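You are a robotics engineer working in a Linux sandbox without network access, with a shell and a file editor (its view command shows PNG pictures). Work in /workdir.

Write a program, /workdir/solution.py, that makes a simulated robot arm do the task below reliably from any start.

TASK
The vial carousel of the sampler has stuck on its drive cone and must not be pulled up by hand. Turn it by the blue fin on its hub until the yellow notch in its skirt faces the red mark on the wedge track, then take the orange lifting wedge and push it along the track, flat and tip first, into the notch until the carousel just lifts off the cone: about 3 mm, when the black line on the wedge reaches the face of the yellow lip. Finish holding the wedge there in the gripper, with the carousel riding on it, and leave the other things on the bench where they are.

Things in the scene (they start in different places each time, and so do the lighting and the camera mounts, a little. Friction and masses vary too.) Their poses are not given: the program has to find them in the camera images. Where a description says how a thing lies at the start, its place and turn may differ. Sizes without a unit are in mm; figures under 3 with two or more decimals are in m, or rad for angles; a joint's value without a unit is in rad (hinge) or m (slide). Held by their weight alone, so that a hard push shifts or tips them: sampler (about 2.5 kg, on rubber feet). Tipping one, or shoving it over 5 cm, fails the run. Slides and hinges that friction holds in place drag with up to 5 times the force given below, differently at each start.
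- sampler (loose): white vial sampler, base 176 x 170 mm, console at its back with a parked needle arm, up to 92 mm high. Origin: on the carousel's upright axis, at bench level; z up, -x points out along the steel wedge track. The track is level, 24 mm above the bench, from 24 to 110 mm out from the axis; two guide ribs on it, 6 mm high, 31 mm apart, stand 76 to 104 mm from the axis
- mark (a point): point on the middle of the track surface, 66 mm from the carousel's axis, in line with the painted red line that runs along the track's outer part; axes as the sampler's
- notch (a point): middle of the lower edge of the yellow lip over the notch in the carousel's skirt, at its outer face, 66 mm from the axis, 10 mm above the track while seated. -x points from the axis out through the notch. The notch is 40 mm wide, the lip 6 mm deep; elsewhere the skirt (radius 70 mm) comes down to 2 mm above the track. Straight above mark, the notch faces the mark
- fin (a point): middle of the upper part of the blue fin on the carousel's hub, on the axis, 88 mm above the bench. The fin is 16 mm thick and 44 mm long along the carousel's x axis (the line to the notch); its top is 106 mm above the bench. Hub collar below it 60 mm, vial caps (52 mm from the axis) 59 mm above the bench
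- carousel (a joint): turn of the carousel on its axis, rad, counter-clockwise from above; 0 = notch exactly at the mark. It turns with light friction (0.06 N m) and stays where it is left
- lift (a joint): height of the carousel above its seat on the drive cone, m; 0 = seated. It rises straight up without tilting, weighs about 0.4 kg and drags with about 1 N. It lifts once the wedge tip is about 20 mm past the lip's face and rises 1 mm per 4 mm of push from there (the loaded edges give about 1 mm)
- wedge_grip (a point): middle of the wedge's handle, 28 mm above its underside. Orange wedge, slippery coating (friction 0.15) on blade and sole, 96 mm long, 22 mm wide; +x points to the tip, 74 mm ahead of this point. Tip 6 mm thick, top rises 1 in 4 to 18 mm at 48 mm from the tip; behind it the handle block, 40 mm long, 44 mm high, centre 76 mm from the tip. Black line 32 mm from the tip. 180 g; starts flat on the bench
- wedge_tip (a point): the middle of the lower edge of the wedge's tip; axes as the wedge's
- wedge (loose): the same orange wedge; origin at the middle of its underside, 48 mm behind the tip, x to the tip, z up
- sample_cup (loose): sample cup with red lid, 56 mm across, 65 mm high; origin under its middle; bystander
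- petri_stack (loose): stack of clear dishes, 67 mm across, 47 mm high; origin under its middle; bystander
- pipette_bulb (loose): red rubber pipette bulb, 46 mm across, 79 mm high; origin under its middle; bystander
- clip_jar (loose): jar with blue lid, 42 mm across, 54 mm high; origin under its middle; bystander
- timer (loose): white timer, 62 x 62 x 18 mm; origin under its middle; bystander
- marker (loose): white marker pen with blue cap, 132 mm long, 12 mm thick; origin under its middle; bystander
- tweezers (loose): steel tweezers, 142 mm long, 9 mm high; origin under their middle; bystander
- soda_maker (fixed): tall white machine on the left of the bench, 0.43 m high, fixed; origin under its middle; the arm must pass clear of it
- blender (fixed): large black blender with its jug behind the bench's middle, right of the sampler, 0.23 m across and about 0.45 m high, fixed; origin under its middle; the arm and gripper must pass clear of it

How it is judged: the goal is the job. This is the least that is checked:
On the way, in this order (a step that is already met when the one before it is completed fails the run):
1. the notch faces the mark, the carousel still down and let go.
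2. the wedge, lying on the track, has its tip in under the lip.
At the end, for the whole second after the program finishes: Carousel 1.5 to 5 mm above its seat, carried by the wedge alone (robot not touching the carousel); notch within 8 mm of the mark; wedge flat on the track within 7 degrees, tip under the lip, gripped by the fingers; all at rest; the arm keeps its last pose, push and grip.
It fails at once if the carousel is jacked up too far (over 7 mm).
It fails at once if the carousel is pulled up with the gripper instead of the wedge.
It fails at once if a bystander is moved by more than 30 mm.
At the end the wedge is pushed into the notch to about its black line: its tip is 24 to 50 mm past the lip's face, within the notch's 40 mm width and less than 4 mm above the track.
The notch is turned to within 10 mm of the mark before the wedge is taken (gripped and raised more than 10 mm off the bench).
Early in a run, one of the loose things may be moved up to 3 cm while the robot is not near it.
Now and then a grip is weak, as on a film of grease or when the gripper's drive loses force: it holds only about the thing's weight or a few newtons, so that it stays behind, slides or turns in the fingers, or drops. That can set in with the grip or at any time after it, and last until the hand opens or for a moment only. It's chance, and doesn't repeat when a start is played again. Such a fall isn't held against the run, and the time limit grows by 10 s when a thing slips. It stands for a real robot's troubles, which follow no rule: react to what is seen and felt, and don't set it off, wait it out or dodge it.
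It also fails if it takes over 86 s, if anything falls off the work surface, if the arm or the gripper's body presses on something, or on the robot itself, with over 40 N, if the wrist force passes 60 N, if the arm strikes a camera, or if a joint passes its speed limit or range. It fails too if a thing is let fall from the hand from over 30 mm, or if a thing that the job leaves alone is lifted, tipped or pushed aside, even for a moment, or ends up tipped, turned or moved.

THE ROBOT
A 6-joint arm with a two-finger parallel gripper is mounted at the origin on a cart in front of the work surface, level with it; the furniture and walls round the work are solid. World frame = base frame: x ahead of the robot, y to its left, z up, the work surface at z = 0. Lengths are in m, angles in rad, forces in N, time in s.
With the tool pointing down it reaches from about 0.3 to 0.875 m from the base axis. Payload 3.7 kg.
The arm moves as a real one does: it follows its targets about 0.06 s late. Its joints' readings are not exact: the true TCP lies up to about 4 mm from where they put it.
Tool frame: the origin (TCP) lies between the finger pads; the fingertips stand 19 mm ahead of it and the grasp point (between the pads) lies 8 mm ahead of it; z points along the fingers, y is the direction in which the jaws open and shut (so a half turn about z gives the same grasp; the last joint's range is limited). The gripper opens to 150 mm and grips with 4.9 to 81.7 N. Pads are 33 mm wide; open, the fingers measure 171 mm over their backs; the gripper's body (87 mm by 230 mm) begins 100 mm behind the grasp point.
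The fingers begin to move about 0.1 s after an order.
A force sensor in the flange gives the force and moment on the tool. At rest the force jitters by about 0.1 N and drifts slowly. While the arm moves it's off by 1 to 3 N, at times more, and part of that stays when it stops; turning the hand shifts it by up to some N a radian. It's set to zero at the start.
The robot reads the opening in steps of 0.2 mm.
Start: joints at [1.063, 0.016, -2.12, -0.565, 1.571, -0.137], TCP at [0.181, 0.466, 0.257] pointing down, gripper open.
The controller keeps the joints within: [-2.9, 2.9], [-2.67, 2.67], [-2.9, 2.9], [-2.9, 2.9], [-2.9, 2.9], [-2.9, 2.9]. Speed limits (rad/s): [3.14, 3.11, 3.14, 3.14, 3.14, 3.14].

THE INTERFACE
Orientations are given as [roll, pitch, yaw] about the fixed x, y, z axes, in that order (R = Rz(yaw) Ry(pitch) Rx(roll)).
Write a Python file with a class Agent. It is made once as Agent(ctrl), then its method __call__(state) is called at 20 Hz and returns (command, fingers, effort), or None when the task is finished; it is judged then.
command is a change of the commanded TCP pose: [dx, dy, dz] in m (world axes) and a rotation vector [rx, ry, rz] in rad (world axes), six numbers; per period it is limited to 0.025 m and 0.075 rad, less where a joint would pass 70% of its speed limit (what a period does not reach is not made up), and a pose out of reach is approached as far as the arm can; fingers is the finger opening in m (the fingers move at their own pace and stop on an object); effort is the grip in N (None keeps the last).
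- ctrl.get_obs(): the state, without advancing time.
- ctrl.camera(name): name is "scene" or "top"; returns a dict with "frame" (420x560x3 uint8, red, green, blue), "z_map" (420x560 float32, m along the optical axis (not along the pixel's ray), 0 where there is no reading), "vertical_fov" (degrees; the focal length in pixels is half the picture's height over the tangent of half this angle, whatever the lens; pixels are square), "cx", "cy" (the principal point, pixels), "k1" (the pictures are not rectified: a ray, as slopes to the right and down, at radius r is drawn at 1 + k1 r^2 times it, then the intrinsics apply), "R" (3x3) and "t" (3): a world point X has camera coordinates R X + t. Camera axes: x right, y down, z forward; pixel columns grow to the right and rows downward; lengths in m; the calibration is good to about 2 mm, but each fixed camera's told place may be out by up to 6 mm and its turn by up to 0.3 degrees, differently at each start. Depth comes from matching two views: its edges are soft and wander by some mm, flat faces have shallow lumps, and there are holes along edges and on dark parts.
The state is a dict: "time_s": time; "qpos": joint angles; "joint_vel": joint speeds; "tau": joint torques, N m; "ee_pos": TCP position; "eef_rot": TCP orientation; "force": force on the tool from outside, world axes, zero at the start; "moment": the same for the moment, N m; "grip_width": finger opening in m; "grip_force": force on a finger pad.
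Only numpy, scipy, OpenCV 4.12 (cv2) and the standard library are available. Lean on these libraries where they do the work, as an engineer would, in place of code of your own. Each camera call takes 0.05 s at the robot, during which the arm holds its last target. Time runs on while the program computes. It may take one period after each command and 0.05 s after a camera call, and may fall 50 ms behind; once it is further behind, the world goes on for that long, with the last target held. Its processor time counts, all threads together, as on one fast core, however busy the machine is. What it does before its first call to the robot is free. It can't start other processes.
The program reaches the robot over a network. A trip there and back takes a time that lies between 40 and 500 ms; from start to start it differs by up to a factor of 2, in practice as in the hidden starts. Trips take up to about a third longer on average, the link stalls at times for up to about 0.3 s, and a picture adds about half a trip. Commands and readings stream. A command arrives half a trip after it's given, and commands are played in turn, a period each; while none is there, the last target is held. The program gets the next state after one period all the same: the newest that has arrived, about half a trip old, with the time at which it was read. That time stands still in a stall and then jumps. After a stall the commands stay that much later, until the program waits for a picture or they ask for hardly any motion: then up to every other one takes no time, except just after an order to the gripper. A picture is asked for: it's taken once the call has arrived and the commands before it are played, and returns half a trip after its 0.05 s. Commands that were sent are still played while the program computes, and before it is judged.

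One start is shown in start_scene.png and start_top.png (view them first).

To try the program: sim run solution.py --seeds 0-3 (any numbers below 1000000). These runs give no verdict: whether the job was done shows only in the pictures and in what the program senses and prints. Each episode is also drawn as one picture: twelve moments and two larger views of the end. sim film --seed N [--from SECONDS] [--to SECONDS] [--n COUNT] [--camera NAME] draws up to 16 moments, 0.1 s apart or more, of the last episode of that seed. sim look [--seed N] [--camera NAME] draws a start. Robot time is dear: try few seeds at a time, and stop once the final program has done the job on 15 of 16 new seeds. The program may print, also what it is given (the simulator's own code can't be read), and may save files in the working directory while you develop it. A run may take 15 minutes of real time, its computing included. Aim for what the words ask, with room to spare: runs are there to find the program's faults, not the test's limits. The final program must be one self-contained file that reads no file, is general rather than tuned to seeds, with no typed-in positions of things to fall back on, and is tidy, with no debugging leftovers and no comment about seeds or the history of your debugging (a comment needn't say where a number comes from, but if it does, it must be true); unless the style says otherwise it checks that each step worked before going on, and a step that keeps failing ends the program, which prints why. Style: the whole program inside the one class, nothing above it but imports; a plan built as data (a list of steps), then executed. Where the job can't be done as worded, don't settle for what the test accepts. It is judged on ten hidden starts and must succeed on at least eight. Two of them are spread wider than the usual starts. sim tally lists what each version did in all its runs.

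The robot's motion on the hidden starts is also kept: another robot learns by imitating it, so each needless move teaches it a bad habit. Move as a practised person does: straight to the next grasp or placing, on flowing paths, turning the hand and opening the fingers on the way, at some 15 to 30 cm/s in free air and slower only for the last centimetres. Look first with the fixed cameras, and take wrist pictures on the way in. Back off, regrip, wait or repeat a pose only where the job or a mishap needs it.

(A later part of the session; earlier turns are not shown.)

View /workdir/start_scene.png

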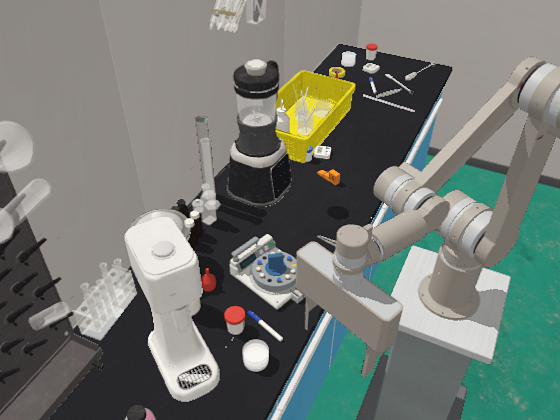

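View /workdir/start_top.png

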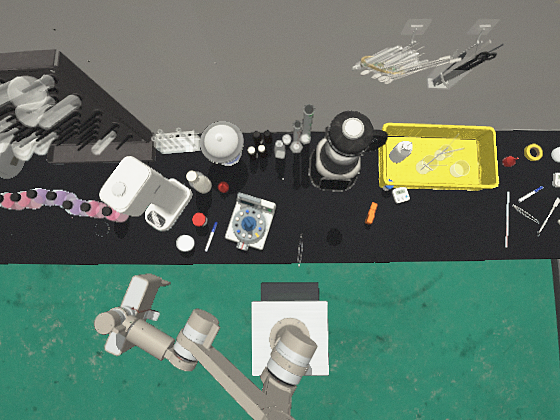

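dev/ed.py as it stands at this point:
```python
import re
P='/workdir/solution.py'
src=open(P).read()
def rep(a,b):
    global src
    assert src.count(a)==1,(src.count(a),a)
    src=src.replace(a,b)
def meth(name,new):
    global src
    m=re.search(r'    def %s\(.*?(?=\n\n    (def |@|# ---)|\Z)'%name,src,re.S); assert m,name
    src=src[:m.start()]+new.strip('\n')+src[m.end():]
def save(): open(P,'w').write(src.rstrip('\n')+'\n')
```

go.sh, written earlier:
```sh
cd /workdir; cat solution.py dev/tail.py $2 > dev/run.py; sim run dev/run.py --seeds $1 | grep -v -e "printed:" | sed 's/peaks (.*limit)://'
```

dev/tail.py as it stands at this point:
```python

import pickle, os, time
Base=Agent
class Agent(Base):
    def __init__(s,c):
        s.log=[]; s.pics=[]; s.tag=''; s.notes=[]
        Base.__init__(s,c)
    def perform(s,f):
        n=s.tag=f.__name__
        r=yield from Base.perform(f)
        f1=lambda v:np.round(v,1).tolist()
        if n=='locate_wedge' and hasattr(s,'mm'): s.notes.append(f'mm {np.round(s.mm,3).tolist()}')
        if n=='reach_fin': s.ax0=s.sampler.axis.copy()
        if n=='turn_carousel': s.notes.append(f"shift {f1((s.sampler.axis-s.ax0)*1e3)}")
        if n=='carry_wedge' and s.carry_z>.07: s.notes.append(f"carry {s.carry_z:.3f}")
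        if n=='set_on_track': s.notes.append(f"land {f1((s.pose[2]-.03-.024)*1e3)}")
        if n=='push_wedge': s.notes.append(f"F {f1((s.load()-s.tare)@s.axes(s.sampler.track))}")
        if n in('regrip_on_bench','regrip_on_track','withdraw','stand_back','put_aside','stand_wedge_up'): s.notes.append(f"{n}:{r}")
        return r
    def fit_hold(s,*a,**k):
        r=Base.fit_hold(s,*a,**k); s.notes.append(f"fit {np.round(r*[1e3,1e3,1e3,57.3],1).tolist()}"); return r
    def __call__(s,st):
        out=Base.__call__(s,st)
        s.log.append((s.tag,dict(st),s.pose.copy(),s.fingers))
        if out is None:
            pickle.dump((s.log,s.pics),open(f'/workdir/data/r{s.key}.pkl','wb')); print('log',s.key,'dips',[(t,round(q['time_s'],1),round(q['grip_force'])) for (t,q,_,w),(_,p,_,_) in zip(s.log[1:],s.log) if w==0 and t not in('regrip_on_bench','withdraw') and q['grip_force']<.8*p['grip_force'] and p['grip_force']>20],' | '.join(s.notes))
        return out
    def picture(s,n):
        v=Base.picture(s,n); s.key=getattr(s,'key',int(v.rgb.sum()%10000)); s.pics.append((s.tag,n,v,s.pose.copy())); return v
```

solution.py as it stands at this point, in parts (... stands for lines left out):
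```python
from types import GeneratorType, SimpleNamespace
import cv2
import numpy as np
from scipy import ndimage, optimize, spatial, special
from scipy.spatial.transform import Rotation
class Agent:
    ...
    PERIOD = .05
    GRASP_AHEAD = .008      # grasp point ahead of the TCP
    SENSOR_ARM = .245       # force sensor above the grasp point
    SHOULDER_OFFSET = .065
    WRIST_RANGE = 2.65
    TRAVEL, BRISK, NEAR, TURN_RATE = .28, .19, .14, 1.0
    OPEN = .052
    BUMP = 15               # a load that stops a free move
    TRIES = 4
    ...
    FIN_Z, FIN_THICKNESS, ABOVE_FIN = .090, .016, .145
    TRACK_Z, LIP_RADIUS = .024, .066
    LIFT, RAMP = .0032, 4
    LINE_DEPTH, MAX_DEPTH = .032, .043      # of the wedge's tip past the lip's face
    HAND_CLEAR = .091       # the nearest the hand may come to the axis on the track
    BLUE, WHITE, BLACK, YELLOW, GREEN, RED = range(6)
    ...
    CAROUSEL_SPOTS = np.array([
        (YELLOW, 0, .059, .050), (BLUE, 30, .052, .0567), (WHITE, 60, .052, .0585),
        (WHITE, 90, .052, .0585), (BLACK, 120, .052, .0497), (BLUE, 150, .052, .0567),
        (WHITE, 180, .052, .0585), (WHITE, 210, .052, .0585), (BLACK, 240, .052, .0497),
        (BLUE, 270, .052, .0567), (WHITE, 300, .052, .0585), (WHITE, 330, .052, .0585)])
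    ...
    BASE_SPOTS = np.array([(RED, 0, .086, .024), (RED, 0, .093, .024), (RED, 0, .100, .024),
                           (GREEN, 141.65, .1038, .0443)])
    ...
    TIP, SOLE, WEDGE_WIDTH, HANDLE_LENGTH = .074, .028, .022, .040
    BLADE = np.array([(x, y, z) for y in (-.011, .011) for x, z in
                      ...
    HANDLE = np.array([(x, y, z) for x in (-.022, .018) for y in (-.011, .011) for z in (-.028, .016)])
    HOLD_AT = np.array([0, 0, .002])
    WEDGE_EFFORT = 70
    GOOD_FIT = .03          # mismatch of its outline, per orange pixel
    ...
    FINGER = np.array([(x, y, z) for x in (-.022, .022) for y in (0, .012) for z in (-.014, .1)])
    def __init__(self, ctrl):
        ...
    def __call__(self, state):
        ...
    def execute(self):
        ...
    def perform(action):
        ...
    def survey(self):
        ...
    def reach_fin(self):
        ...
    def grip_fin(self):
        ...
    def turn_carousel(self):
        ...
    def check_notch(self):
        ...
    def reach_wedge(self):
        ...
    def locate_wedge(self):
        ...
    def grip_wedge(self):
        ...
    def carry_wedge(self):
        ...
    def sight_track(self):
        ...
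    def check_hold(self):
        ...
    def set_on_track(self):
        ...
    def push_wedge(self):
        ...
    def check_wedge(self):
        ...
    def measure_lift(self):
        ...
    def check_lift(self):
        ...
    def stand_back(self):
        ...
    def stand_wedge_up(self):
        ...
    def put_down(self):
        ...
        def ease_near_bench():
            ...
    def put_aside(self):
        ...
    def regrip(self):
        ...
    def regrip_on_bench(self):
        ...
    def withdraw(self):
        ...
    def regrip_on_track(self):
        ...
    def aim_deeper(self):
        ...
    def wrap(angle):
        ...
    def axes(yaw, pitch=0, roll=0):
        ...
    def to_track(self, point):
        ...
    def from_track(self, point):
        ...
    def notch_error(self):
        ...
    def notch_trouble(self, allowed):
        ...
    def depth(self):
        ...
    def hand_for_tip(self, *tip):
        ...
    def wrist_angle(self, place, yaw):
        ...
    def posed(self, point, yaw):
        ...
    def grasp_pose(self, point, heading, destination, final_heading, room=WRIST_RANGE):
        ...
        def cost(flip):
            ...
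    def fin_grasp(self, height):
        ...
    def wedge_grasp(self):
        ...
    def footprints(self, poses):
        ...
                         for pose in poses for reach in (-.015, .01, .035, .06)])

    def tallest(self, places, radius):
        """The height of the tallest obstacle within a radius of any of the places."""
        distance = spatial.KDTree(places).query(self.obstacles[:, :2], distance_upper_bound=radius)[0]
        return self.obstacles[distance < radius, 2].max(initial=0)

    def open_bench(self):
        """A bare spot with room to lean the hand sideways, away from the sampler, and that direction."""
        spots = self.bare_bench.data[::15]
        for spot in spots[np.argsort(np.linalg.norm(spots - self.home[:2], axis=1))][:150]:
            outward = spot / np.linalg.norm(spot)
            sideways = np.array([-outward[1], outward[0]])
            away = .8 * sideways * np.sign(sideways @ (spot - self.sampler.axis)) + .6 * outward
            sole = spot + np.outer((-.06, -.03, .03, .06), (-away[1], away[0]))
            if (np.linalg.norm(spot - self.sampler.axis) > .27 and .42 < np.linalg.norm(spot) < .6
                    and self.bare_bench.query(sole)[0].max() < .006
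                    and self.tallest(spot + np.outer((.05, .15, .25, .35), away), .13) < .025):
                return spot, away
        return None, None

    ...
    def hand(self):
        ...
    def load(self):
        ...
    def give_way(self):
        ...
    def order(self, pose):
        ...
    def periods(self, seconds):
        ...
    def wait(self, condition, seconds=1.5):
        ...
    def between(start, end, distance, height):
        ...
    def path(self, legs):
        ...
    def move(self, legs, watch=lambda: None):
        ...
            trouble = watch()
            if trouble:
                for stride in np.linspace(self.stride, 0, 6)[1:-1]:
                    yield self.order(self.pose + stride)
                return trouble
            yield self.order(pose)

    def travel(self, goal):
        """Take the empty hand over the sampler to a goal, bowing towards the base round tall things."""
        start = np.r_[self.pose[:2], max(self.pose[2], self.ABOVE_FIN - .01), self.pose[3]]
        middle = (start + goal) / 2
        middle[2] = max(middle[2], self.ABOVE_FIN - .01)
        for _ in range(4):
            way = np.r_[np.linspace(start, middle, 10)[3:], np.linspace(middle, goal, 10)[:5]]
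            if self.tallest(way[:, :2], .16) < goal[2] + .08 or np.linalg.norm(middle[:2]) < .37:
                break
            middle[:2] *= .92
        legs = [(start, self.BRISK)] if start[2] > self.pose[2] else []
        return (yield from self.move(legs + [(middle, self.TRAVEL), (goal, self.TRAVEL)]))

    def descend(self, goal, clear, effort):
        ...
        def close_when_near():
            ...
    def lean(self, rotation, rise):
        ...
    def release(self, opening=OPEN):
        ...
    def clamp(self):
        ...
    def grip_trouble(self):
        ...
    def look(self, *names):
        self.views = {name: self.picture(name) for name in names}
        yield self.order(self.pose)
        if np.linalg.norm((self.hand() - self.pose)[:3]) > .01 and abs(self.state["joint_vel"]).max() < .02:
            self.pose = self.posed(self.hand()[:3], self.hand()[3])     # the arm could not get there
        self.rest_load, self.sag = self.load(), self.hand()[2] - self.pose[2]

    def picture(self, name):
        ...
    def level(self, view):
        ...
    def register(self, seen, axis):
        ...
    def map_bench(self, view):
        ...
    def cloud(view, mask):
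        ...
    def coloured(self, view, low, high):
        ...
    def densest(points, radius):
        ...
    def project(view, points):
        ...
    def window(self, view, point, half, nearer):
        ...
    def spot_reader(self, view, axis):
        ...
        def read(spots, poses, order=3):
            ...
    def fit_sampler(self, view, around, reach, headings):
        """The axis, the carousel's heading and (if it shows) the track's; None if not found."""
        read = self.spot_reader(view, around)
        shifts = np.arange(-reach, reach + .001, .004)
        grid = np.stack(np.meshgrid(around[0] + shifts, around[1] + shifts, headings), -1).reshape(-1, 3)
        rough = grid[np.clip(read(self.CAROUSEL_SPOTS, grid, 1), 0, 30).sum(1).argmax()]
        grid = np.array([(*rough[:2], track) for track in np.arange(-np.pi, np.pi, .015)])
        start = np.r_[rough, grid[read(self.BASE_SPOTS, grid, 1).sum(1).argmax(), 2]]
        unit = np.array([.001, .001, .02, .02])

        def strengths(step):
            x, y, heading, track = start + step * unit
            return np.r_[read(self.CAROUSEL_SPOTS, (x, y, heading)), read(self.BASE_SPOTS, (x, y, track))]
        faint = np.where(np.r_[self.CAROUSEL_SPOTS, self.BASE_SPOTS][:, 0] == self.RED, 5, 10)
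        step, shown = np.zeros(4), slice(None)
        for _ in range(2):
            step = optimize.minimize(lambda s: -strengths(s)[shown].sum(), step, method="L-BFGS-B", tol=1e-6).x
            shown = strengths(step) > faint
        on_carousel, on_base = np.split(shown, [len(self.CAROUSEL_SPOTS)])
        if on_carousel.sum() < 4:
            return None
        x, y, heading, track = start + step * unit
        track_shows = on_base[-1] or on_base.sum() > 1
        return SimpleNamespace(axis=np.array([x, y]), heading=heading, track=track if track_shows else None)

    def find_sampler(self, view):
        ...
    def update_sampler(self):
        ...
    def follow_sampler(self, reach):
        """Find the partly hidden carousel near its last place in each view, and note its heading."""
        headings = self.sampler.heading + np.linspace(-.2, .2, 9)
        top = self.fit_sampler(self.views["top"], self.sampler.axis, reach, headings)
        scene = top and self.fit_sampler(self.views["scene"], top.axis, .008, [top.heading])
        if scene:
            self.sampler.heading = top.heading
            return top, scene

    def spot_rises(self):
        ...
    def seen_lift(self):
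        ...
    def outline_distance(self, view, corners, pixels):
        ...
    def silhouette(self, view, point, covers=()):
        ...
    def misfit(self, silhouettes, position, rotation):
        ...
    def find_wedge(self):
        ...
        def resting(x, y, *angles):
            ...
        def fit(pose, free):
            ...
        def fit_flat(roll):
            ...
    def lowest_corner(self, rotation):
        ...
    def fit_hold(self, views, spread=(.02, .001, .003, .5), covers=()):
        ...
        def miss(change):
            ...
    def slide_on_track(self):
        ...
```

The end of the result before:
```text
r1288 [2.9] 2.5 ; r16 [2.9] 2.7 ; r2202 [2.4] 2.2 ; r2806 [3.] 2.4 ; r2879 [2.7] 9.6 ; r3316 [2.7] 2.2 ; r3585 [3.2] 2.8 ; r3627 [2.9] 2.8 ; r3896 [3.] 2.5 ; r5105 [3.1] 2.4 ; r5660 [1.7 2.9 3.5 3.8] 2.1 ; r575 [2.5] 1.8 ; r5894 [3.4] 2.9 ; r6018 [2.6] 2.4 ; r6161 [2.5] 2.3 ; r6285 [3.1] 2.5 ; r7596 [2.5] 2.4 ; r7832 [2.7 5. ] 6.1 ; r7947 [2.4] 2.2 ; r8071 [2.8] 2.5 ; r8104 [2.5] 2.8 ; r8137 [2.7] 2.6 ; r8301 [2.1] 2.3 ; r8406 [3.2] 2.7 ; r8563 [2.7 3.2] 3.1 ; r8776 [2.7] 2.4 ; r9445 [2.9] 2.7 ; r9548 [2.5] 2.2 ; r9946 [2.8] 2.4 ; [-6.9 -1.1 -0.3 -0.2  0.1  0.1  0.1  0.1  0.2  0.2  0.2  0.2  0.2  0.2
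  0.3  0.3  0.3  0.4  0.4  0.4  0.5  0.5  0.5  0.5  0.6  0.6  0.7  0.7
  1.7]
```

```bash
cd /workdir; sed -i '/self.mm = /d' solution.py; sed -n 1,480p solution.py
```

```text
from types import GeneratorType, SimpleNamespace

import cv2
import numpy as np
from scipy import ndimage, optimize, spatial, special
from scipy.spatial.transform import Rotation


class Agent:
    """Turns the carousel's notch to the mark, then jacks the carousel up with the wedge.

    The hand always points down; its pose is (x, y, z, yaw) of the grasp point. Each step of
    the plan is a generator that yields one command a period and returns None when it has
    worked, or else a sentence that says what went wrong.
    """

    # Robot
    PERIOD = .05
    GRASP_AHEAD = .008      # grasp point ahead of the TCP
    SENSOR_ARM = .245       # force sensor above the grasp point
    SHOULDER_OFFSET = .065
    WRIST_RANGE = 2.65
    TRAVEL, BRISK, NEAR, TURN_RATE = .28, .19, .14, 1.0
    OPEN = .052
    BUMP = 15               # a load that stops a free move
    TRIES = 4

    # Sampler
    FIN_Z, FIN_THICKNESS, ABOVE_FIN = .090, .016, .145
    TRACK_Z, LIP_RADIUS = .024, .066
    LIFT, RAMP = .0032, 4
    LINE_DEPTH, MAX_DEPTH = .032, .043      # of the wedge's tip past the lip's face
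    HAND_CLEAR = .091       # the nearest the hand may come to the axis on the track
    BLUE, WHITE, BLACK, YELLOW, GREEN, RED = range(6)
    # Stripe, caps and empty wells on the carousel: colour, degrees from the notch, radius, height.
    CAROUSEL_SPOTS = np.array([
        (YELLOW, 0, .059, .050), (BLUE, 30, .052, .0567), (WHITE, 60, .052, .0585),
        (WHITE, 90, .052, .0585), (BLACK, 120, .052, .0497), (BLUE, 150, .052, .0567),
        (WHITE, 180, .052, .0585), (WHITE, 210, .052, .0585), (BLACK, 240, .052, .0497),
        (BLUE, 270, .052, .0567), (WHITE, 300, .052, .0585), (WHITE, 330, .052, .0585)])
    # The red line and the console's green button, likewise, in degrees from the mark.
    BASE_SPOTS = np.array([(RED, 0, .086, .024), (RED, 0, .093, .024), (RED, 0, .100, .024),
                           (GREEN, 141.65, .1038, .0443)])

    # Wedge, measured from the middle of its handle
    TIP, SOLE, WEDGE_WIDTH, HANDLE_LENGTH = .074, .028, .022, .040
    BLADE = np.array([(x, y, z) for y in (-.011, .011) for x, z in
                      ((.074, -.028), (.074, -.022), (.026, -.010), (0, -.010), (0, -.028))])
    HANDLE = np.array([(x, y, z) for x in (-.022, .018) for y in (-.011, .011) for z in (-.028, .016)])
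    HOLD_AT = np.array([0, 0, .002])
    WEDGE_EFFORT = 70
    GOOD_FIT = .03          # mismatch of its outline, per orange pixel
    # The space a finger may fill while it holds the wedge, from the middle of its pad.
    FINGER = np.array([(x, y, z) for x in (-.022, .022) for y in (0, .012) for z in (-.014, .1)])

    def __init__(self, ctrl):
        cv2.setNumThreads(1)
        self.ctrl = ctrl
        self.mounts, self.views = {}, {}
        self.fingers, self.effort = self.OPEN, 20
        self.firm_at = 0        # when the grip last had its full force
        self.seated = None      # how the carousel's spots look before it is lifted
        # A remedy is an action and the step to go on from; the first whose action works is used.
        retake_fin = [(self.release, "reach fin")]
        fetch_wedge = [(self.stand_back, "locate wedge")]
        retake_wedge = [(self.regrip_on_bench, "carry wedge")] + fetch_wedge
        start_again = [(self.withdraw, "carry wedge")] + fetch_wedge
        push_again = [(self.regrip_on_track, "push wedge")] + start_again
        self.plan = [
            ("survey", self.survey, []),
            ("reach fin", self.reach_fin, []),
            ("grip fin", self.grip_fin, retake_fin),
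            ("turn carousel", self.turn_carousel, retake_fin),
            ("release fin", self.release, []),
            ("reach wedge", self.reach_wedge, []),
            ("check notch", self.check_notch, retake_fin),
            ("locate wedge", self.locate_wedge, [(self.stand_wedge_up, "locate wedge")] + fetch_wedge),
            ("grip wedge", self.grip_wedge, fetch_wedge),
            ("carry wedge", self.carry_wedge, retake_wedge),
            ("sight track", self.sight_track, [(self.put_aside, "reach fin")]),
            ("check hold", self.check_hold, retake_wedge),
            ("set on track", self.set_on_track, start_again),
            ("push wedge", self.push_wedge, push_again),
            ("check wedge", self.check_wedge, push_again),
            ("check lift", self.check_lift, [(self.aim_deeper, "push wedge")] + start_again),
        ]
        self.script = self.execute()

    def __call__(self, state):
        self.state = state
        if state["grip_force"] > .96 * self.effort:
            self.firm_at = state["time_s"]
        return next(self.script, None)

    def execute(self):
        self.pose, self.stride = self.hand(), np.zeros(4)
        names = [name for name, _, _ in self.plan]
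        failures = dict.fromkeys(names, 0)
        index = 0
        while index < len(self.plan):
            name, action, remedies = self.plan[index]
            trouble = yield from self.perform(action)
            if trouble is None:
                index += 1
                continue
            failures[name] += 1
            print(f"{self.state['time_s']:.1f} s, {name}: {trouble}")
            if failures[name] == self.TRIES:
                print(f"Giving up: '{name}' failed {self.TRIES} times.")
                return
            for remedy, resume in remedies:
                if (yield from self.perform(remedy)) is None:
                    index = names.index(resume)
                    break
        print(f"Done: carousel {self.lift * 1e3:.1f} mm up, wedge {self.depth() * 1e3:.1f} mm past the lip, "
              f"notch {self.notch_error() * 1e3:.1f} mm from the mark.")

    @staticmethod
    def perform(action):
        outcome = action()
        return (yield from outcome) if isinstance(outcome, GeneratorType) else outcome

    # ---------------------------------------------------------------- steps: the carousel

    def survey(self):
        yield from self.look("top", "scene")
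        seen = [self.find_sampler(view) for view in self.views.values()]
        if None in seen or seen[0].track is None:
            return "the sampler is not seen by both cameras"
        self.sampler = seen[0]
        self.register(seen, np.mean([each.axis for each in seen], 0))
        trouble = self.locate_wedge()
        if trouble:
            return trouble
        self.home = self.wedge.copy()
        self.map_bench(self.views["top"])

    def reach_fin(self):
        trouble = yield from self.travel(self.fin_grasp(self.ABOVE_FIN))
        if trouble:
            return trouble
        yield from self.look("scene")
        return self.update_sampler()

    def grip_fin(self):
        """Close gently, giving way to whichever finger touches first, then squeeze."""
        goal = self.fin_grasp(self.FIN_Z)
        trouble = yield from self.descend(goal, self.ABOVE_FIN - .012, effort=7)
        if trouble:
            return trouble
        self.tare = self.load()
        across = self.axes(goal[3])[:, 1]
        for _ in self.periods(3):
            push = (self.load() - self.tare) @ across
            gap = (self.state["grip_width"] - self.FIN_THICKNESS) / 2
            if gap < -.003:
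                return "the fingers closed on nothing"
            if gap < .0005:
                return None
            shift = .1 * (gap * np.sign(push) + push / 8000) * (abs(push) > 3)
            yield self.order(self.pose + np.r_[shift * across, 0])
        return "the fingers do not close on the fin"

    def turn_carousel(self):
        """Turn the hand, bearing lightly down and giving way to the carousel's bearing."""
        self.effort = 25
        goal = self.posed(self.pose[:3], self.pose[3] + self.sampler.track - self.sampler.heading)
        yield self.order(self.pose - (0, 0, .0005, 0))
        for yaw in self.path([(goal, self.NEAR)])[:, 3]:
            yield self.order(np.r_[self.pose[:3] + self.give_way(), yaw])
        for _ in self.periods(1):
            if abs(self.wrap(self.hand()[3] - goal[3])) < .03:
                break
            yield self.order(self.pose + np.r_[self.give_way(), 0])
        if abs(self.state["grip_width"] - self.FIN_THICKNESS) > .0015:
            return "the fin twisted in the fingers"
        # The hand is now centred on the fin, which ties the cameras to the arm.
        shift = self.hand()[:2] - self.sampler.axis
        for position in (self.sampler.axis, self.wedge, self.obstacles, *(m.eye for m in self.mounts.values())):
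            position[..., :2] += shift

    def check_notch(self):
        return self.update_sampler() or self.notch_trouble(.004)

    # ---------------------------------------------------------------- steps: the wedge

    def reach_wedge(self):
        trouble = yield from self.travel(self.wedge_grasp() + (0, 0, .07, 0))
        yield from self.look("scene")
        return trouble

    def locate_wedge(self):
        wedge, self.roll = self.find_wedge()
        if wedge is None:
            return "the wedge is not seen in a pose it can be taken from"
        self.wedge = wedge
        if self.roll:
            return "the wedge lies on its side"

    def grip_wedge(self):
        goal = self.wedge_grasp()
        self.flip = goal[3] - self.wedge[3]
        self.in_hand = -self.HOLD_AT
        return (yield from self.descend(goal, goal[2] + .05, self.WEDGE_EFFORT)) or (yield from self.clamp())

    def carry_wedge(self):
        """Carry it low, to beside the track: clear of the carousel even if that has been moved."""
        side = np.copysign(.066, self.to_track(self.pose[:3])[1])
        goal = self.hand_for_tip(-.088, side, self.TRACK_Z + .015)
        way = np.linspace(self.pose, goal, 12)
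        for index, pose in enumerate(way[:-1]):
            ahead = self.footprints(np.linspace(way[max(index - 1, 0)], goal, 24 - 2 * index))
            pose[2] = max(goal[2], self.tallest(ahead, .045) + self.SOLE + .015)
        self.carry_z = way[0, 2]
        legs = [(self.between(self.pose, way[1], .01, self.carry_z), self.BRISK)]
        return (yield from self.move(legs + [(pose, self.TRAVEL) for pose in way[1:]], self.grip_trouble))

    def sight_track(self):
        yield from self.look("top", "scene")
        seen = self.follow_sampler(.036)
        if seen is None:
            return "the sampler is not seen by both cameras"
        tracks = [each.track for each in seen if each.track is not None] or [self.sampler.track]
        self.sampler.track += np.mean(self.wrap(np.array(tracks) - self.sampler.track))
        if self.seated is None:
            self.register(seen, seen[1].axis)
            self.seated = self.spot_rises()
        else:
            self.sampler.axis = seen[0].axis
        return self.notch_trouble(.005)

    def check_hold(self):
        """See where the wedge sits between the fingers, and that it has not slipped or turned."""
        if self.grip_trouble():
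            return self.grip_trouble()
        *place, pitch = self.fit_hold(self.views.values())
        self.in_hand[:2] = place[:2]
        slide, _, rise = place + self.HOLD_AT
        if not -.007 < slide < .011 or abs(rise) > .005 or abs(pitch) > np.radians(3.5):
            return (f"the wedge has slipped in the fingers: {slide * 1e3:.0f} mm along, "
                    f"{-rise * 1e3:.0f} mm down, {np.degrees(pitch):.0f} degrees")

    def set_on_track(self):
        """Swing over the track and sink between the ribs until the sole touches."""
        over = self.hand_for_tip(-.088, 0, self.TRACK_Z + .015)
        low = self.hand_for_tip(-.084, 0, self.TRACK_Z + .0025)
        trouble = yield from self.move([(over, self.NEAR), (low, .04)], self.grip_trouble)
        if trouble:
            return trouble
        ahead = self.axes(self.sampler.track)[:, 0]
        self.tare, self.aim = self.rest_load, None
        while self.pose[2] > low[2] - .009:
            if (self.load() - self.tare)[2] > 2 and self.hand()[2] < low[2] + .006:
                if self.hand()[2] > low[2] + .002:
                    return "the wedge touched above the track"
                yield self.order(np.r_[self.pose[:2], self.hand()[2] - self.sag - .0003, self.pose[3]])
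                return self.grip_trouble()
            speed = .007 if self.pose[2] > low[2] - .004 else .003
            yield self.order(self.pose + np.r_[ahead[:2], -1, 0] * speed * self.PERIOD)
        return "the track was not felt"

    def push_wedge(self):
        """Slide along the track, resting lightly on it, until the carousel is up.

        The push grows while the edges take the load and levels off when the carousel breaks
        free; unless a depth has been aimed at, the wedge goes on from there by the wanted lift.
        """
        ahead = self.axes(self.sampler.track)[:, 0]
        deepest = min(self.MAX_DEPTH, self.LIP_RADIUS + self.TIP + self.in_hand[0] - self.HAND_CLEAR)
        level, speed = self.pose[2], 0
        felt = [(0, 0)]
        for _ in self.periods(8):
            load = self.load() - self.tare
            lag = (self.pose - self.hand())[:3] @ ahead
            reached = self.depth() - lag
            if -load @ ahead > (14 if reached > .012 else 6):
                yield self.order(self.pose - np.r_[ahead, 0] * min(lag, .02))
                return "the wedge jams"
            if self.grip_trouble():
                return self.grip_trouble()
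            if reached > .012:
                felt.append((reached, -load @ ahead))
            depths, pushes = np.transpose(felt)
            if self.aim is None:
                self.broke_free = depths[np.argmax(pushes >= .95 * pushes.max())]
            aim = min(self.aim or max(self.broke_free + self.RAMP * self.LIFT, self.LINE_DEPTH), deepest)
            left = aim - self.depth()
            if left < .0003 and reached > aim - .007:
                return None
            speed = np.clip(left / .15, 0, min(speed + .008, np.interp(self.depth(), (.008, .02), (.04, .018))))
            pose = self.pose + np.r_[ahead, 0] * speed * self.PERIOD
            pose[2] = np.clip(pose[2] + (load[2] - 3) * 8e-6, level - .002, level + .002)
            yield self.order(pose)
        return "the hand does not follow"

    def check_wedge(self):
        """Measure the carousel's lift, and see that the wedge has gone in with the hand."""
        trouble = yield from self.measure_lift()
        if trouble:
            return trouble
        slide = self.slide_on_track()
        if abs(slide) > .004:
            return f"the wedge has slid {abs(slide) * 1e3:.0f} mm in the fingers"
        return self.grip_trouble()

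    def measure_lift(self):
        yield from self.look("top", "scene")
        top = self.fit_sampler(self.views["top"], self.sampler.axis, .008, self.sampler.heading + np.linspace(-.2, .2, 9))
        if top is None:
            return "the carousel is not seen from above"
        self.sampler.heading = top.heading
        if np.linalg.norm(top.axis - self.sampler.axis) > .0015:
            self.sampler.axis = top.axis
        self.lift = self.seen_lift()
        if self.lift is None:
            return "the carousel's height cannot be seen"
        return self.notch_trouble(.007)

    def check_lift(self):
        if not .0021 < self.lift < .0048:
            return f"the carousel is {self.lift * 1e3:.1f} mm up"

    # ---------------------------------------------------------------- remedies

    def stand_back(self):
        """Let go, raise the hand out of the cameras' way (higher each time) and look."""
        yield from self.release(max(self.OPEN, self.state["grip_width"] + .01))
        height = np.clip(self.pose[2] + .07, .2, .34)
        yield from self.move([(np.r_[self.pose[:2], height, self.pose[3]], self.TRAVEL)])
        yield from self.look("top", "scene")

    def stand_wedge_up(self):
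        """Take a toppled wedge by the ends of its handle to open bench and roll it onto its sole."""
        if not self.roll:
            return "the wedge is not on its side"
        spot, away = self.open_bench()
        if spot is None:
            return "there is no room to stand the wedge up"
        frame = self.axes(self.wedge[3], 0, self.roll)
        handle_way = np.arctan2(frame[1, 2], frame[0, 2])
        final_way = np.arctan2(-away[1], -away[0])
        point = self.wedge[:3] + frame @ (-.002, 0, .013) + (0, 0, .007)
        grasp = self.grasp_pose(point, handle_way, spot, final_way, room=1.6)
        self.fingers = self.HANDLE_LENGTH + .026
        trouble = yield from self.descend(grasp, .08, self.WEDGE_EFFORT)
        if trouble:
            return trouble
        yield from self.clamp()
        if abs(self.state["grip_width"] - self.HANDLE_LENGTH) > .004:
            return "the handle was missed"
        over = self.posed(np.r_[spot, .085], grasp[3] + final_way - handle_way)
        trouble = yield from self.move([(self.between(grasp, over, .005, over[2]), self.BRISK), (over, self.TRAVEL)])
        if trouble:
            return trouble
        hinge = np.array([-away[1], away[0], 0]) * np.radians(72)
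        yield from self.lean(hinge, -.041)
        yield from self.release(self.HANDLE_LENGTH + .026)
        yield from self.lean(-hinge, .075)
        yield from self.look("scene")

    def put_down(self):
        """Stand the wedge on the first bare piece of bench on the way back to where it lay."""
        if self.state["grip_width"] < self.WEDGE_WIDTH - .004:
            return "the wedge is not in the hand"
        for goal in np.linspace(self.pose, self.posed(self.home[:3], self.wedge[3] + self.flip), 50):
            sole = self.footprints([goal])
            by_sampler = np.all(abs(self.to_track(np.c_[sole, np.zeros(len(sole))])[:, :2]) < (.14, .115), axis=1)
            if self.bare_bench.query(sole)[0].max() < .006 and not by_sampler.any():
                break
        if np.linalg.norm((goal - self.pose)[:2]) > .002:
            goal[2] = self.carry_z
            yield from self.move([(self.between(self.pose, goal, .02, self.carry_z), self.BRISK), (goal, self.BRISK)])
        yield from self.look("scene")
        if self.state["grip_width"] < self.WEDGE_WIDTH - .004:
            return "the wedge is not in the hand"
        *place, pitch = self.fit_hold(self.views.values())
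        self.in_hand[0] = place[0]
        lowest = place[2] + self.lowest_corner(self.axes(0, pitch))

        def ease_near_bench():
            """A light grip lets the bench set a slipped wedge straight."""
            if self.pose[2] + lowest < .012:
                self.effort = 5
        goal[2] = self.SOLE + self.HOLD_AT[2]
        return (yield from self.move([(goal, .06)], ease_near_bench))

    def put_aside(self):
        yield from self.put_down()
        return (yield from self.release())

    def regrip(self):
        """Open a little, centre the hand on the handle again and take a fresh hold."""
        yield from self.release(self.WEDGE_WIDTH + .012)
        slide = self.in_hand[0] + self.HOLD_AT[0]
        if abs(slide) > .003:
            yield from self.move([(self.pose + np.r_[self.axes(self.pose[3] - self.flip)[:, 0], 0] * slide, .07)])
            self.in_hand[0] -= slide
        return (yield from self.clamp())

    def regrip_on_bench(self):
        return (yield from self.put_down()) or (yield from self.regrip())

    def withdraw(self):
        """Draw the wedge out along the track and take it afresh on the bench."""
        out = self.pose - np.r_[self.axes(self.sampler.track)[:, 0], 0] * max(self.depth() + .022, 0)
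        for pose in self.path([(out, .07), (np.r_[out[:2], self.TRACK_Z + self.SOLE + .017, out[3]], .07)]):
            yield self.order(pose)
        return (yield from self.regrip_on_bench())

    def regrip_on_track(self):
        """Take the wedge afresh where it lies, if the lip holds it there without the hand."""
        if self.state["grip_width"] < self.WEDGE_WIDTH - .004 or self.depth() < .016:
            return "the wedge is not under the lip"
        trouble = yield from self.measure_lift()
        self.in_hand[0] += self.slide_on_track()
        if trouble or self.depth() < .016:
            return trouble or "the wedge is not under the lip"
        return self.aim_deeper() or (yield from self.regrip())

    def aim_deeper(self):
        """Aim for the depth that gives the lift still missing, or feel for it if there is none yet."""
        if self.lift > .0048:
            return "the carousel is too high already"
        safe = max(self.broke_free, .022) + self.RAMP * .0042
        self.aim = min(self.depth() + self.RAMP * (self.LIFT - self.lift), safe) if self.lift > .0005 else None

    # ---------------------------------------------------------------- geometry of the job

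    @staticmethod
    def wrap(angle):
        return (angle + np.pi) % (2 * np.pi) - np.pi

    @staticmethod
    def axes(yaw, pitch=0, roll=0):
        return Rotation.from_euler("xyz", (roll, pitch, yaw)).as_matrix()

    def to_track(self, point):
        return (point - np.r_[self.sampler.axis, 0]) @ self.axes(self.sampler.track)

    def from_track(self, point):
        return point @ self.axes(self.sampler.track).T + np.r_[self.sampler.axis, 0]

    def notch_error(self):
        return abs(self.wrap(self.sampler.heading - self.sampler.track)) * self.LIP_RADIUS

    def notch_trouble(self, allowed):
        if self.notch_error() > allowed:
            return f"the notch is {self.notch_error() * 1e3:.0f} mm from the mark"

    def depth(self):
        """How far the tip of the held wedge is past the lip's face."""
        return self.to_track(self.pose[:3])[0] + self.in_hand[0] + self.TIP + self.LIP_RADIUS

    def hand_for_tip(self, *tip):
        """The hand pose that lines the wedge up with the track, its tip at a point of the sampler."""
        local = np.array(tip) + (-self.TIP, 0, self.SOLE) - self.in_hand
        return self.posed(self.from_track(local), self.sampler.track + self.flip)

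    def wrist_angle(self, place, yaw):
        """How far the last joint is from its middle when the hand has a yaw at a place."""
        return self.wrap(yaw - np.arctan2(place[1], place[0]) + np.arcsin(self.SHOULDER_OFFSET / np.hypot(*place[:2])))

    def posed(self, point, yaw):
        """The hand pose at a point, its yaw counted so that the wrist can get there."""
        middle = -self.wrist_angle(point, 0)
        return np.r_[point, middle + self.wrap(yaw - middle)]

    def grasp_pose(self, point, heading, destination, final_heading, room=WRIST_RANGE):
        """Of the two grasps along a heading, the one with the least turning that the wrist allows."""
        def cost(flip):
            start, end = self.posed(point, heading + flip)[-1], self.posed(destination, final_heading + flip)[-1]
            excess = max(abs(self.wrist_angle(point, start)) - self.WRIST_RANGE,
                         abs(self.wrist_angle(destination, end)) - room, 0)
            return abs(start - self.pose[3]) + abs(end - start) + 100 * excess
        return self.posed(point, heading + min((0, np.pi), key=cost))

    def fin_grasp(self, height):
        sampler = self.sampler
        return self.grasp_pose(np.r_[sampler.axis, height], sampler.heading, sampler.axis, sampler.track)
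```

```bash
cd /workdir/dev; cat > e8.py <<'E'
import ed
from ed import rep,meth
rep('''    The hand always points down; its pose is (x, y, z, yaw) of the grasp point. Each step of
    the plan is a generator that yields one command a period and returns None when it has
    worked, or else a sentence that says what went wrong.
''','''    The hand points down; its pose is (x, y, z, yaw) of the grasp point. Each action of the
    plan returns None when it has worked, or else a sentence that says what went wrong. Those
    that take time are generators and yield one command a period.
''')
rep('''        seen = [self.find_sampler(view) for view in self.views.values()]
        if None in seen or seen[0].track is None:
            return "the sampler is not seen by both cameras"
        self.sampler = seen[0]
        self.register(seen, np.mean([each.axis for each in seen], 0))
''','''        top = self.sampler = self.find_sampler(self.views["top"])
        if top is None or top.track is None:
            return "the sampler is not seen"
        scene = self.fit_sampler(self.views["scene"], top.axis, .02, [top.heading])
        if scene and scene.spots >= 7:
            self.register((top, scene), (top.axis + scene.axis) / 2)
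        else:
            del self.views["scene"]     # the parked arm is in its way
''')
rep('''        track_shows = on_base[-1] or on_base.sum() > 1
        return SimpleNamespace(axis=np.array([x, y]), heading=heading, track=track if track_shows else None)''',
'''        return SimpleNamespace(axis=np.array([x, y]), heading=heading, spots=on_carousel.sum(),
                               track=track if on_base[-1] or on_base.sum() > 1 else None)''')
rep('top.axis, .008, [top.heading])','top.axis, .02, [top.heading])')
rep("first, then squeeze.","first.")
rep("Turn the hand, bearing lightly down and giving way to the carousel's bearing.","Squeeze and turn, pressing lightly down and letting the carousel's axis guide the hand.")
rep('''        way = np.linspace(self.pose, goal, 12)
        for index, pose in enumerate(way[:-1]):
            ahead = self.footprints(np.linspace(way[max(index - 1, 0)], goal, 24 - 2 * index))
            pose[2] = max(goal[2], self.tallest(ahead, .045) + self.SOLE + .015)
        self.carry_z = way[0, 2]
''','''        way = self.clear_way(self.pose, goal)
        needed = [self.tallest(self.footprint(pose), .045) + self.SOLE + .015 for pose in way]
        way[:-1, 2] = [max(goal[2], *needed[max(index - 2, 0):]) for index in range(len(way) - 1)]
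        self.carry_z = way[0, 2]
''')
meth("footprints",'''
    def footprint(self, pose):
        """Points of the bench under the held wedge, for a hand pose."""
        return pose[:2] + np.outer((-.015, .01, .035, .06), self.axes(pose[3] - self.flip)[:2, 0])
''')
rep("self.footprints([goal])","self.footprint(goal)")
rep('''    def open_bench(self''','''    def clear_way(self, start, goal):
        """Poses from start to goal, bowed towards the base if the gripper's body needs the room."""
        tall = spatial.KDTree(self.obstacles[self.obstacles[:, 2] > min(start[2], goal[2]) + .085, :2])
        shares = np.linspace(0, 1, 25)[:, None]
        for bow in np.arange(0, .25, .04):
            way = start + shares * (goal - start)
            way[:, :2] *= 1 - bow * np.sin(np.pi * shares)
            across = np.c_[-np.sin(way[:, 3]), np.cos(way[:, 3])]
            room = np.min([tall.query(way[:, :2] + reach * across)[0] for reach in (-.075, 0, .075)], axis=0)
            if room.min() > min(.1, room[0], room[-1]) - .003 or np.hypot(*way[12, :2]) < .36:
                break
        return way

    def open_bench(self''')
meth("travel",'''
    def travel(self, goal):
        """Take the empty hand to a goal, above the fin's height for the first half of the way."""
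        start = np.r_[self.pose[:2], max(self.pose[2], self.ABOVE_FIN - .01), self.pose[3]]
        way = self.clear_way(start, goal)
        heights = start[2], max((start[2] + goal[2]) / 2, self.ABOVE_FIN - .01), goal[2]
        way[:, 2] = np.interp(np.linspace(0, 2, len(way)), (0, 1, 2), heights)
        return (yield from self.move([(start, self.BRISK)] + [(pose, self.TRAVEL) for pose in way[1:]]))
''')
rep('''        self.rest_load, self.sag = self.load(), self.hand()[2] - self.pose[2]
''','')
rep('''        over = self.hand_for_tip(-.088, 0,''','''        self.tare, self.aim = self.load(), None
        sag = self.hand()[2] - self.pose[2]
        over = self.hand_for_tip(-.088, 0,''')
rep('''        self.tare, self.aim = self.rest_load, None
        while self.pose[2] > low[2] - .009:
            if (self.load() - self.tare)[2] > 2 and self.hand()[2] < low[2] + .006:
''','''        press = 0
        while self.pose[2] > low[2] - .009:
            before, press = press, (self.load() - self.tare)[2]
            if before > 1 and press > 2 and self.hand()[2] < low[2] + .006:
''')
rep("self.sag","sag")
rep('''        return self.aim_deeper() or (yield from self.regrip())
''','''        trouble = self.aim_deeper() or (yield from self.regrip())
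        yield self.order(self.pose - (0, 0, .0005, 0))      # rest on the track again
        return trouble
''')
ed.save()
E
python3 e8.py; cat > hold.py <<'E'

Logged=Agent
class Agent(Logged):
    def execute(s):
        yield from Logged.execute(s)
        t0=s.state['time_s']; L=[]; P=[]
        for _ in range(26):
            yield s.order(s.pose); L.append((s.load()-s.tare)@s.axes(s.sampler.track)); P.append(s.hand()[:3])
        yield from s.measure_lift()
        s.notes.append(f'\nHOLD t {t0:.1f} lift {s.lift*1e3:.1f} load {L[0].round(1)} -> {L[-1].round(1)} moved {np.ptp(P,axis=0).max()*1e3:.2f}')
E
sed -i "s/<.8\*p\['grip_force'\]/<.95*p['grip_force']/" tail.py; bash go.sh 40-51 dev/hold.py
```

```text
seed 40: ran (20.67 s, 0.05 s of it while the program computed)
   {'wrist_N': 11.37, 'joint_speed': 0.32}
    Done: carousel 2.9 mm up, wedge 38.6 mm past the lip, notch 1.2 mm from the mark.
    log 2095 dips [] shift [1.2, -1.0] | fit [0.2, 0.6, -0.5, 0.0] | land -1.6 | F [-5.3, 0.4, 5.7] | fit [-1.0, 0.7, -2.1, 0.0] | 
    HOLD t 17.4 lift 2.7 load [-5.2  0.4  6.2] -> [-5.2  0.4  5.7] moved 0.03
seed 41: ran (22.23 s, 0.08 s of it while the program computed)
   {'wrist_N': 10.01, 'joint_speed': 0.32}
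    Done: carousel 3.2 mm up, wedge 36.3 mm past the lip, notch 0.9 mm from the mark.
    log 2732 dips [] shift [1.2, 0.1] | fit [0.0, 0.6, -0.2, 0.5] | land -1.0 | F [-4.6, 0.2, 5.9] | fit [-0.1, 0.5, -1.9, 0.0] | 
    HOLD t 18.7 lift 3.2 load [-4.3  0.2  0.6] -> [-4.2  0.2 -0.9] moved 0.08
seed 42: ran (20.6 s, 0.26 s of it while the program computed)
   {'wrist_N': 14.18, 'joint_speed': 0.32}
    Done: carousel 2.7 mm up, wedge 37.2 mm past the lip, notch 1.2 mm from the mark.
    log 3156 dips [] shift [0.8, -0.8] | fit [2.2, -0.1, 0.3, 0.7] | land -1.3 | F [-5.7, -0.1, 4.7] | fit [1.1, -0.1, -2.0, 0.0] | 
    HOLD t 17.1 lift 2.5 load [-5.7 -0.1  4. ] -> [-5.7 -0.1  3.8] moved 0.03
seed 43: ran (19.52 s)
   {'wrist_N': 18.23, 'joint_speed': 0.32}
    Done: carousel 2.7 mm up, wedge 37.0 mm past the lip, notch 0.0 mm from the mark.
    log 9181 dips [] shift [-1.6, 0.1] | fit [0.2, -0.9, -0.6, 2.1] | land -0.6 | F [-5.9, 0.2, 6.5] | fit [-1.5, -0.9, -2.0, 0.0] | 
    HOLD t 16.2 lift 2.7 load [-5.7 -0.   6.2] -> [-5.8 -0.1  5.9] moved 0.04
seed 44: ran (20.18 s)
   {'wrist_N': 22.82, 'joint_speed': 0.32}
    Done: carousel 3.3 mm up, wedge 36.0 mm past the lip, notch 1.2 mm from the mark.
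    log 6869 dips [] shift [-2.2, 1.5] | fit [-1.0, -0.1, 0.3, 0.7] | land -0.8 | F [-3.6, -0.0, -0.7] | fit [-1.7, -0.3, -1.8, -0.0] | 
    HOLD t 16.7 lift 3.3 load [-4.  -0.2  0.3] -> [-3.8 -0.4  0.7] moved 0.03
seed 45: ran (18.67 s)
   {'wrist_N': 10.9, 'joint_speed': 0.32}
    Done: carousel 3.1 mm up, wedge 37.5 mm past the lip, notch 1.0 mm from the mark.
    log 6624 dips [] shift [2.3, -1.4] | fit [-0.1, 2.3, 1.9, 1.8] | land -0.6 | F [-4.2, -0.0, 5.3] | fit [-1.2, 2.1, -1.9, 0.0] | 
    HOLD t 15.5 lift 3.3 load [-3.6 -0.1 -1.2] -> [-3.7  0.1 -6. ] moved 0.37
seed 46: ran (20.2 s)
   {'wrist_N': 10.58, 'joint_speed': 0.32}
    Done: carousel 3.2 mm up, wedge 39.2 mm past the lip, notch 0.6 mm from the mark.
    log 4077 dips [] shift [1.7, 0.1] | fit [2.5, 0.8, 0.6, 2.6] | land -1.1 | F [-4.7, 0.1, 5.7] | fit [0.7, 0.8, -2.0, 0.0] | 
    HOLD t 16.7 lift 3.2 load [-4.7  0.1  5.9] -> [-4.7  0.1  5.9] moved 0.03
seed 47: ran (20.82 s)
   {'wrist_N': 11.45, 'joint_speed': 0.32}
    Done: carousel 2.4 mm up, wedge 38.5 mm past the lip, notch 0.6 mm from the mark.
    log 9849 dips [] shift [2.3, -2.9] | fit [-0.7, 1.5, 0.3, -1.2] | land -1.4 | F [-5.3, 0.5, 6.0] | fit [-1.7, 1.4, -2.0, -0.0] | 
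    HOLD t 17.4 lift 2.2 load [-5.4  0.7  6.1] -> [-5.4  0.6  6.1] moved 0.04
seed 48: ran (19.47 s)
   {'wrist_N': 10.38, 'joint_speed': 0.37}
    Done: carousel 2.6 mm up, wedge 38.3 mm past the lip, notch 0.2 mm from the mark.
    log 1759 dips [] shift [0.9, -0.8] | fit [-0.4, -0.4, -0.7, 3.0] | land -0.5 | F [-4.2, 0.2, 7.0] | fit [-1.9, -0.3, -2.1, 0.0] | 
    HOLD t 16.2 lift 2.8 load [-4.1  0.1  6.4] -> [-4.1  0.2  6.1] moved 0.03
seed 49: ran (23.59 s, 0.05 s of it while the program computed)
   {'wrist_N': 8.6, 'joint_speed': 0.32}
    12.0 s, check hold: the wedge has slipped in the fingers: -1 mm along, -2 mm down, 4 degrees
    Done: carousel 3.3 mm up, wedge 36.8 mm past the lip, notch 0.4 mm from the mark.
    log 2321 dips [('carry_wedge', 9.9, 29), ('carry_wedge', 10.0, 22)] shift [0.9, -0.5] | fit [-1.1, 0.2, -0.3, 4.4] | fit [-0.6, -0.1, -0.1, 5.1] | regrip_on_bench:None | fit [-1.7, 0.8, -0.1, 2.7] | land -0.0 | F [-4.0, 0.2, 4.2] | fit [-1.7, 0.7, -1.9, 0.0] | 
    HOLD t 20.4 lift 3.3 load [-3.7  0.2  2. ] -> [-3.6  0.1 -0.1] moved 0.10
seed 50: ran (19.78 s)
   {'wrist_N': 9.54, 'joint_speed': 0.32}
    Done: carousel 3.9 mm up, wedge 37.0 mm past the lip, notch 0.9 mm from the mark.
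    log 1488 dips [] shift [1.6, -0.6] | fit [0.1, 1.8, 1.6, 2.2] | land -1.2 | F [-3.0, 0.3, 3.9] | fit [0.2, 1.5, -1.7, -0.0] | 
    HOLD t 16.4 lift 4.0 load [-3.  -0.1  3.3] -> [-2.5 -0.9  2.5] moved 0.05
seed 51: ran (21.12 s)
   {'wrist_N': 9.17, 'joint_speed': 0.32}
    Done: carousel 3.2 mm up, wedge 38.0 mm past the lip, notch 1.1 mm from the mark.
    log 4119 dips [] shift [1.1, -0.1] | fit [0.6, 0.9, 0.1, 1.2] | land -1.2 | F [-5.0, 0.2, 5.1] | fit [0.5, 0.9, -2.1, -0.0] | 
    HOLD t 17.6 lift 3.2 load [-4.6  0.5  1.9] -> [-4.   1.6  0.1] moved 0.11
12 run
```

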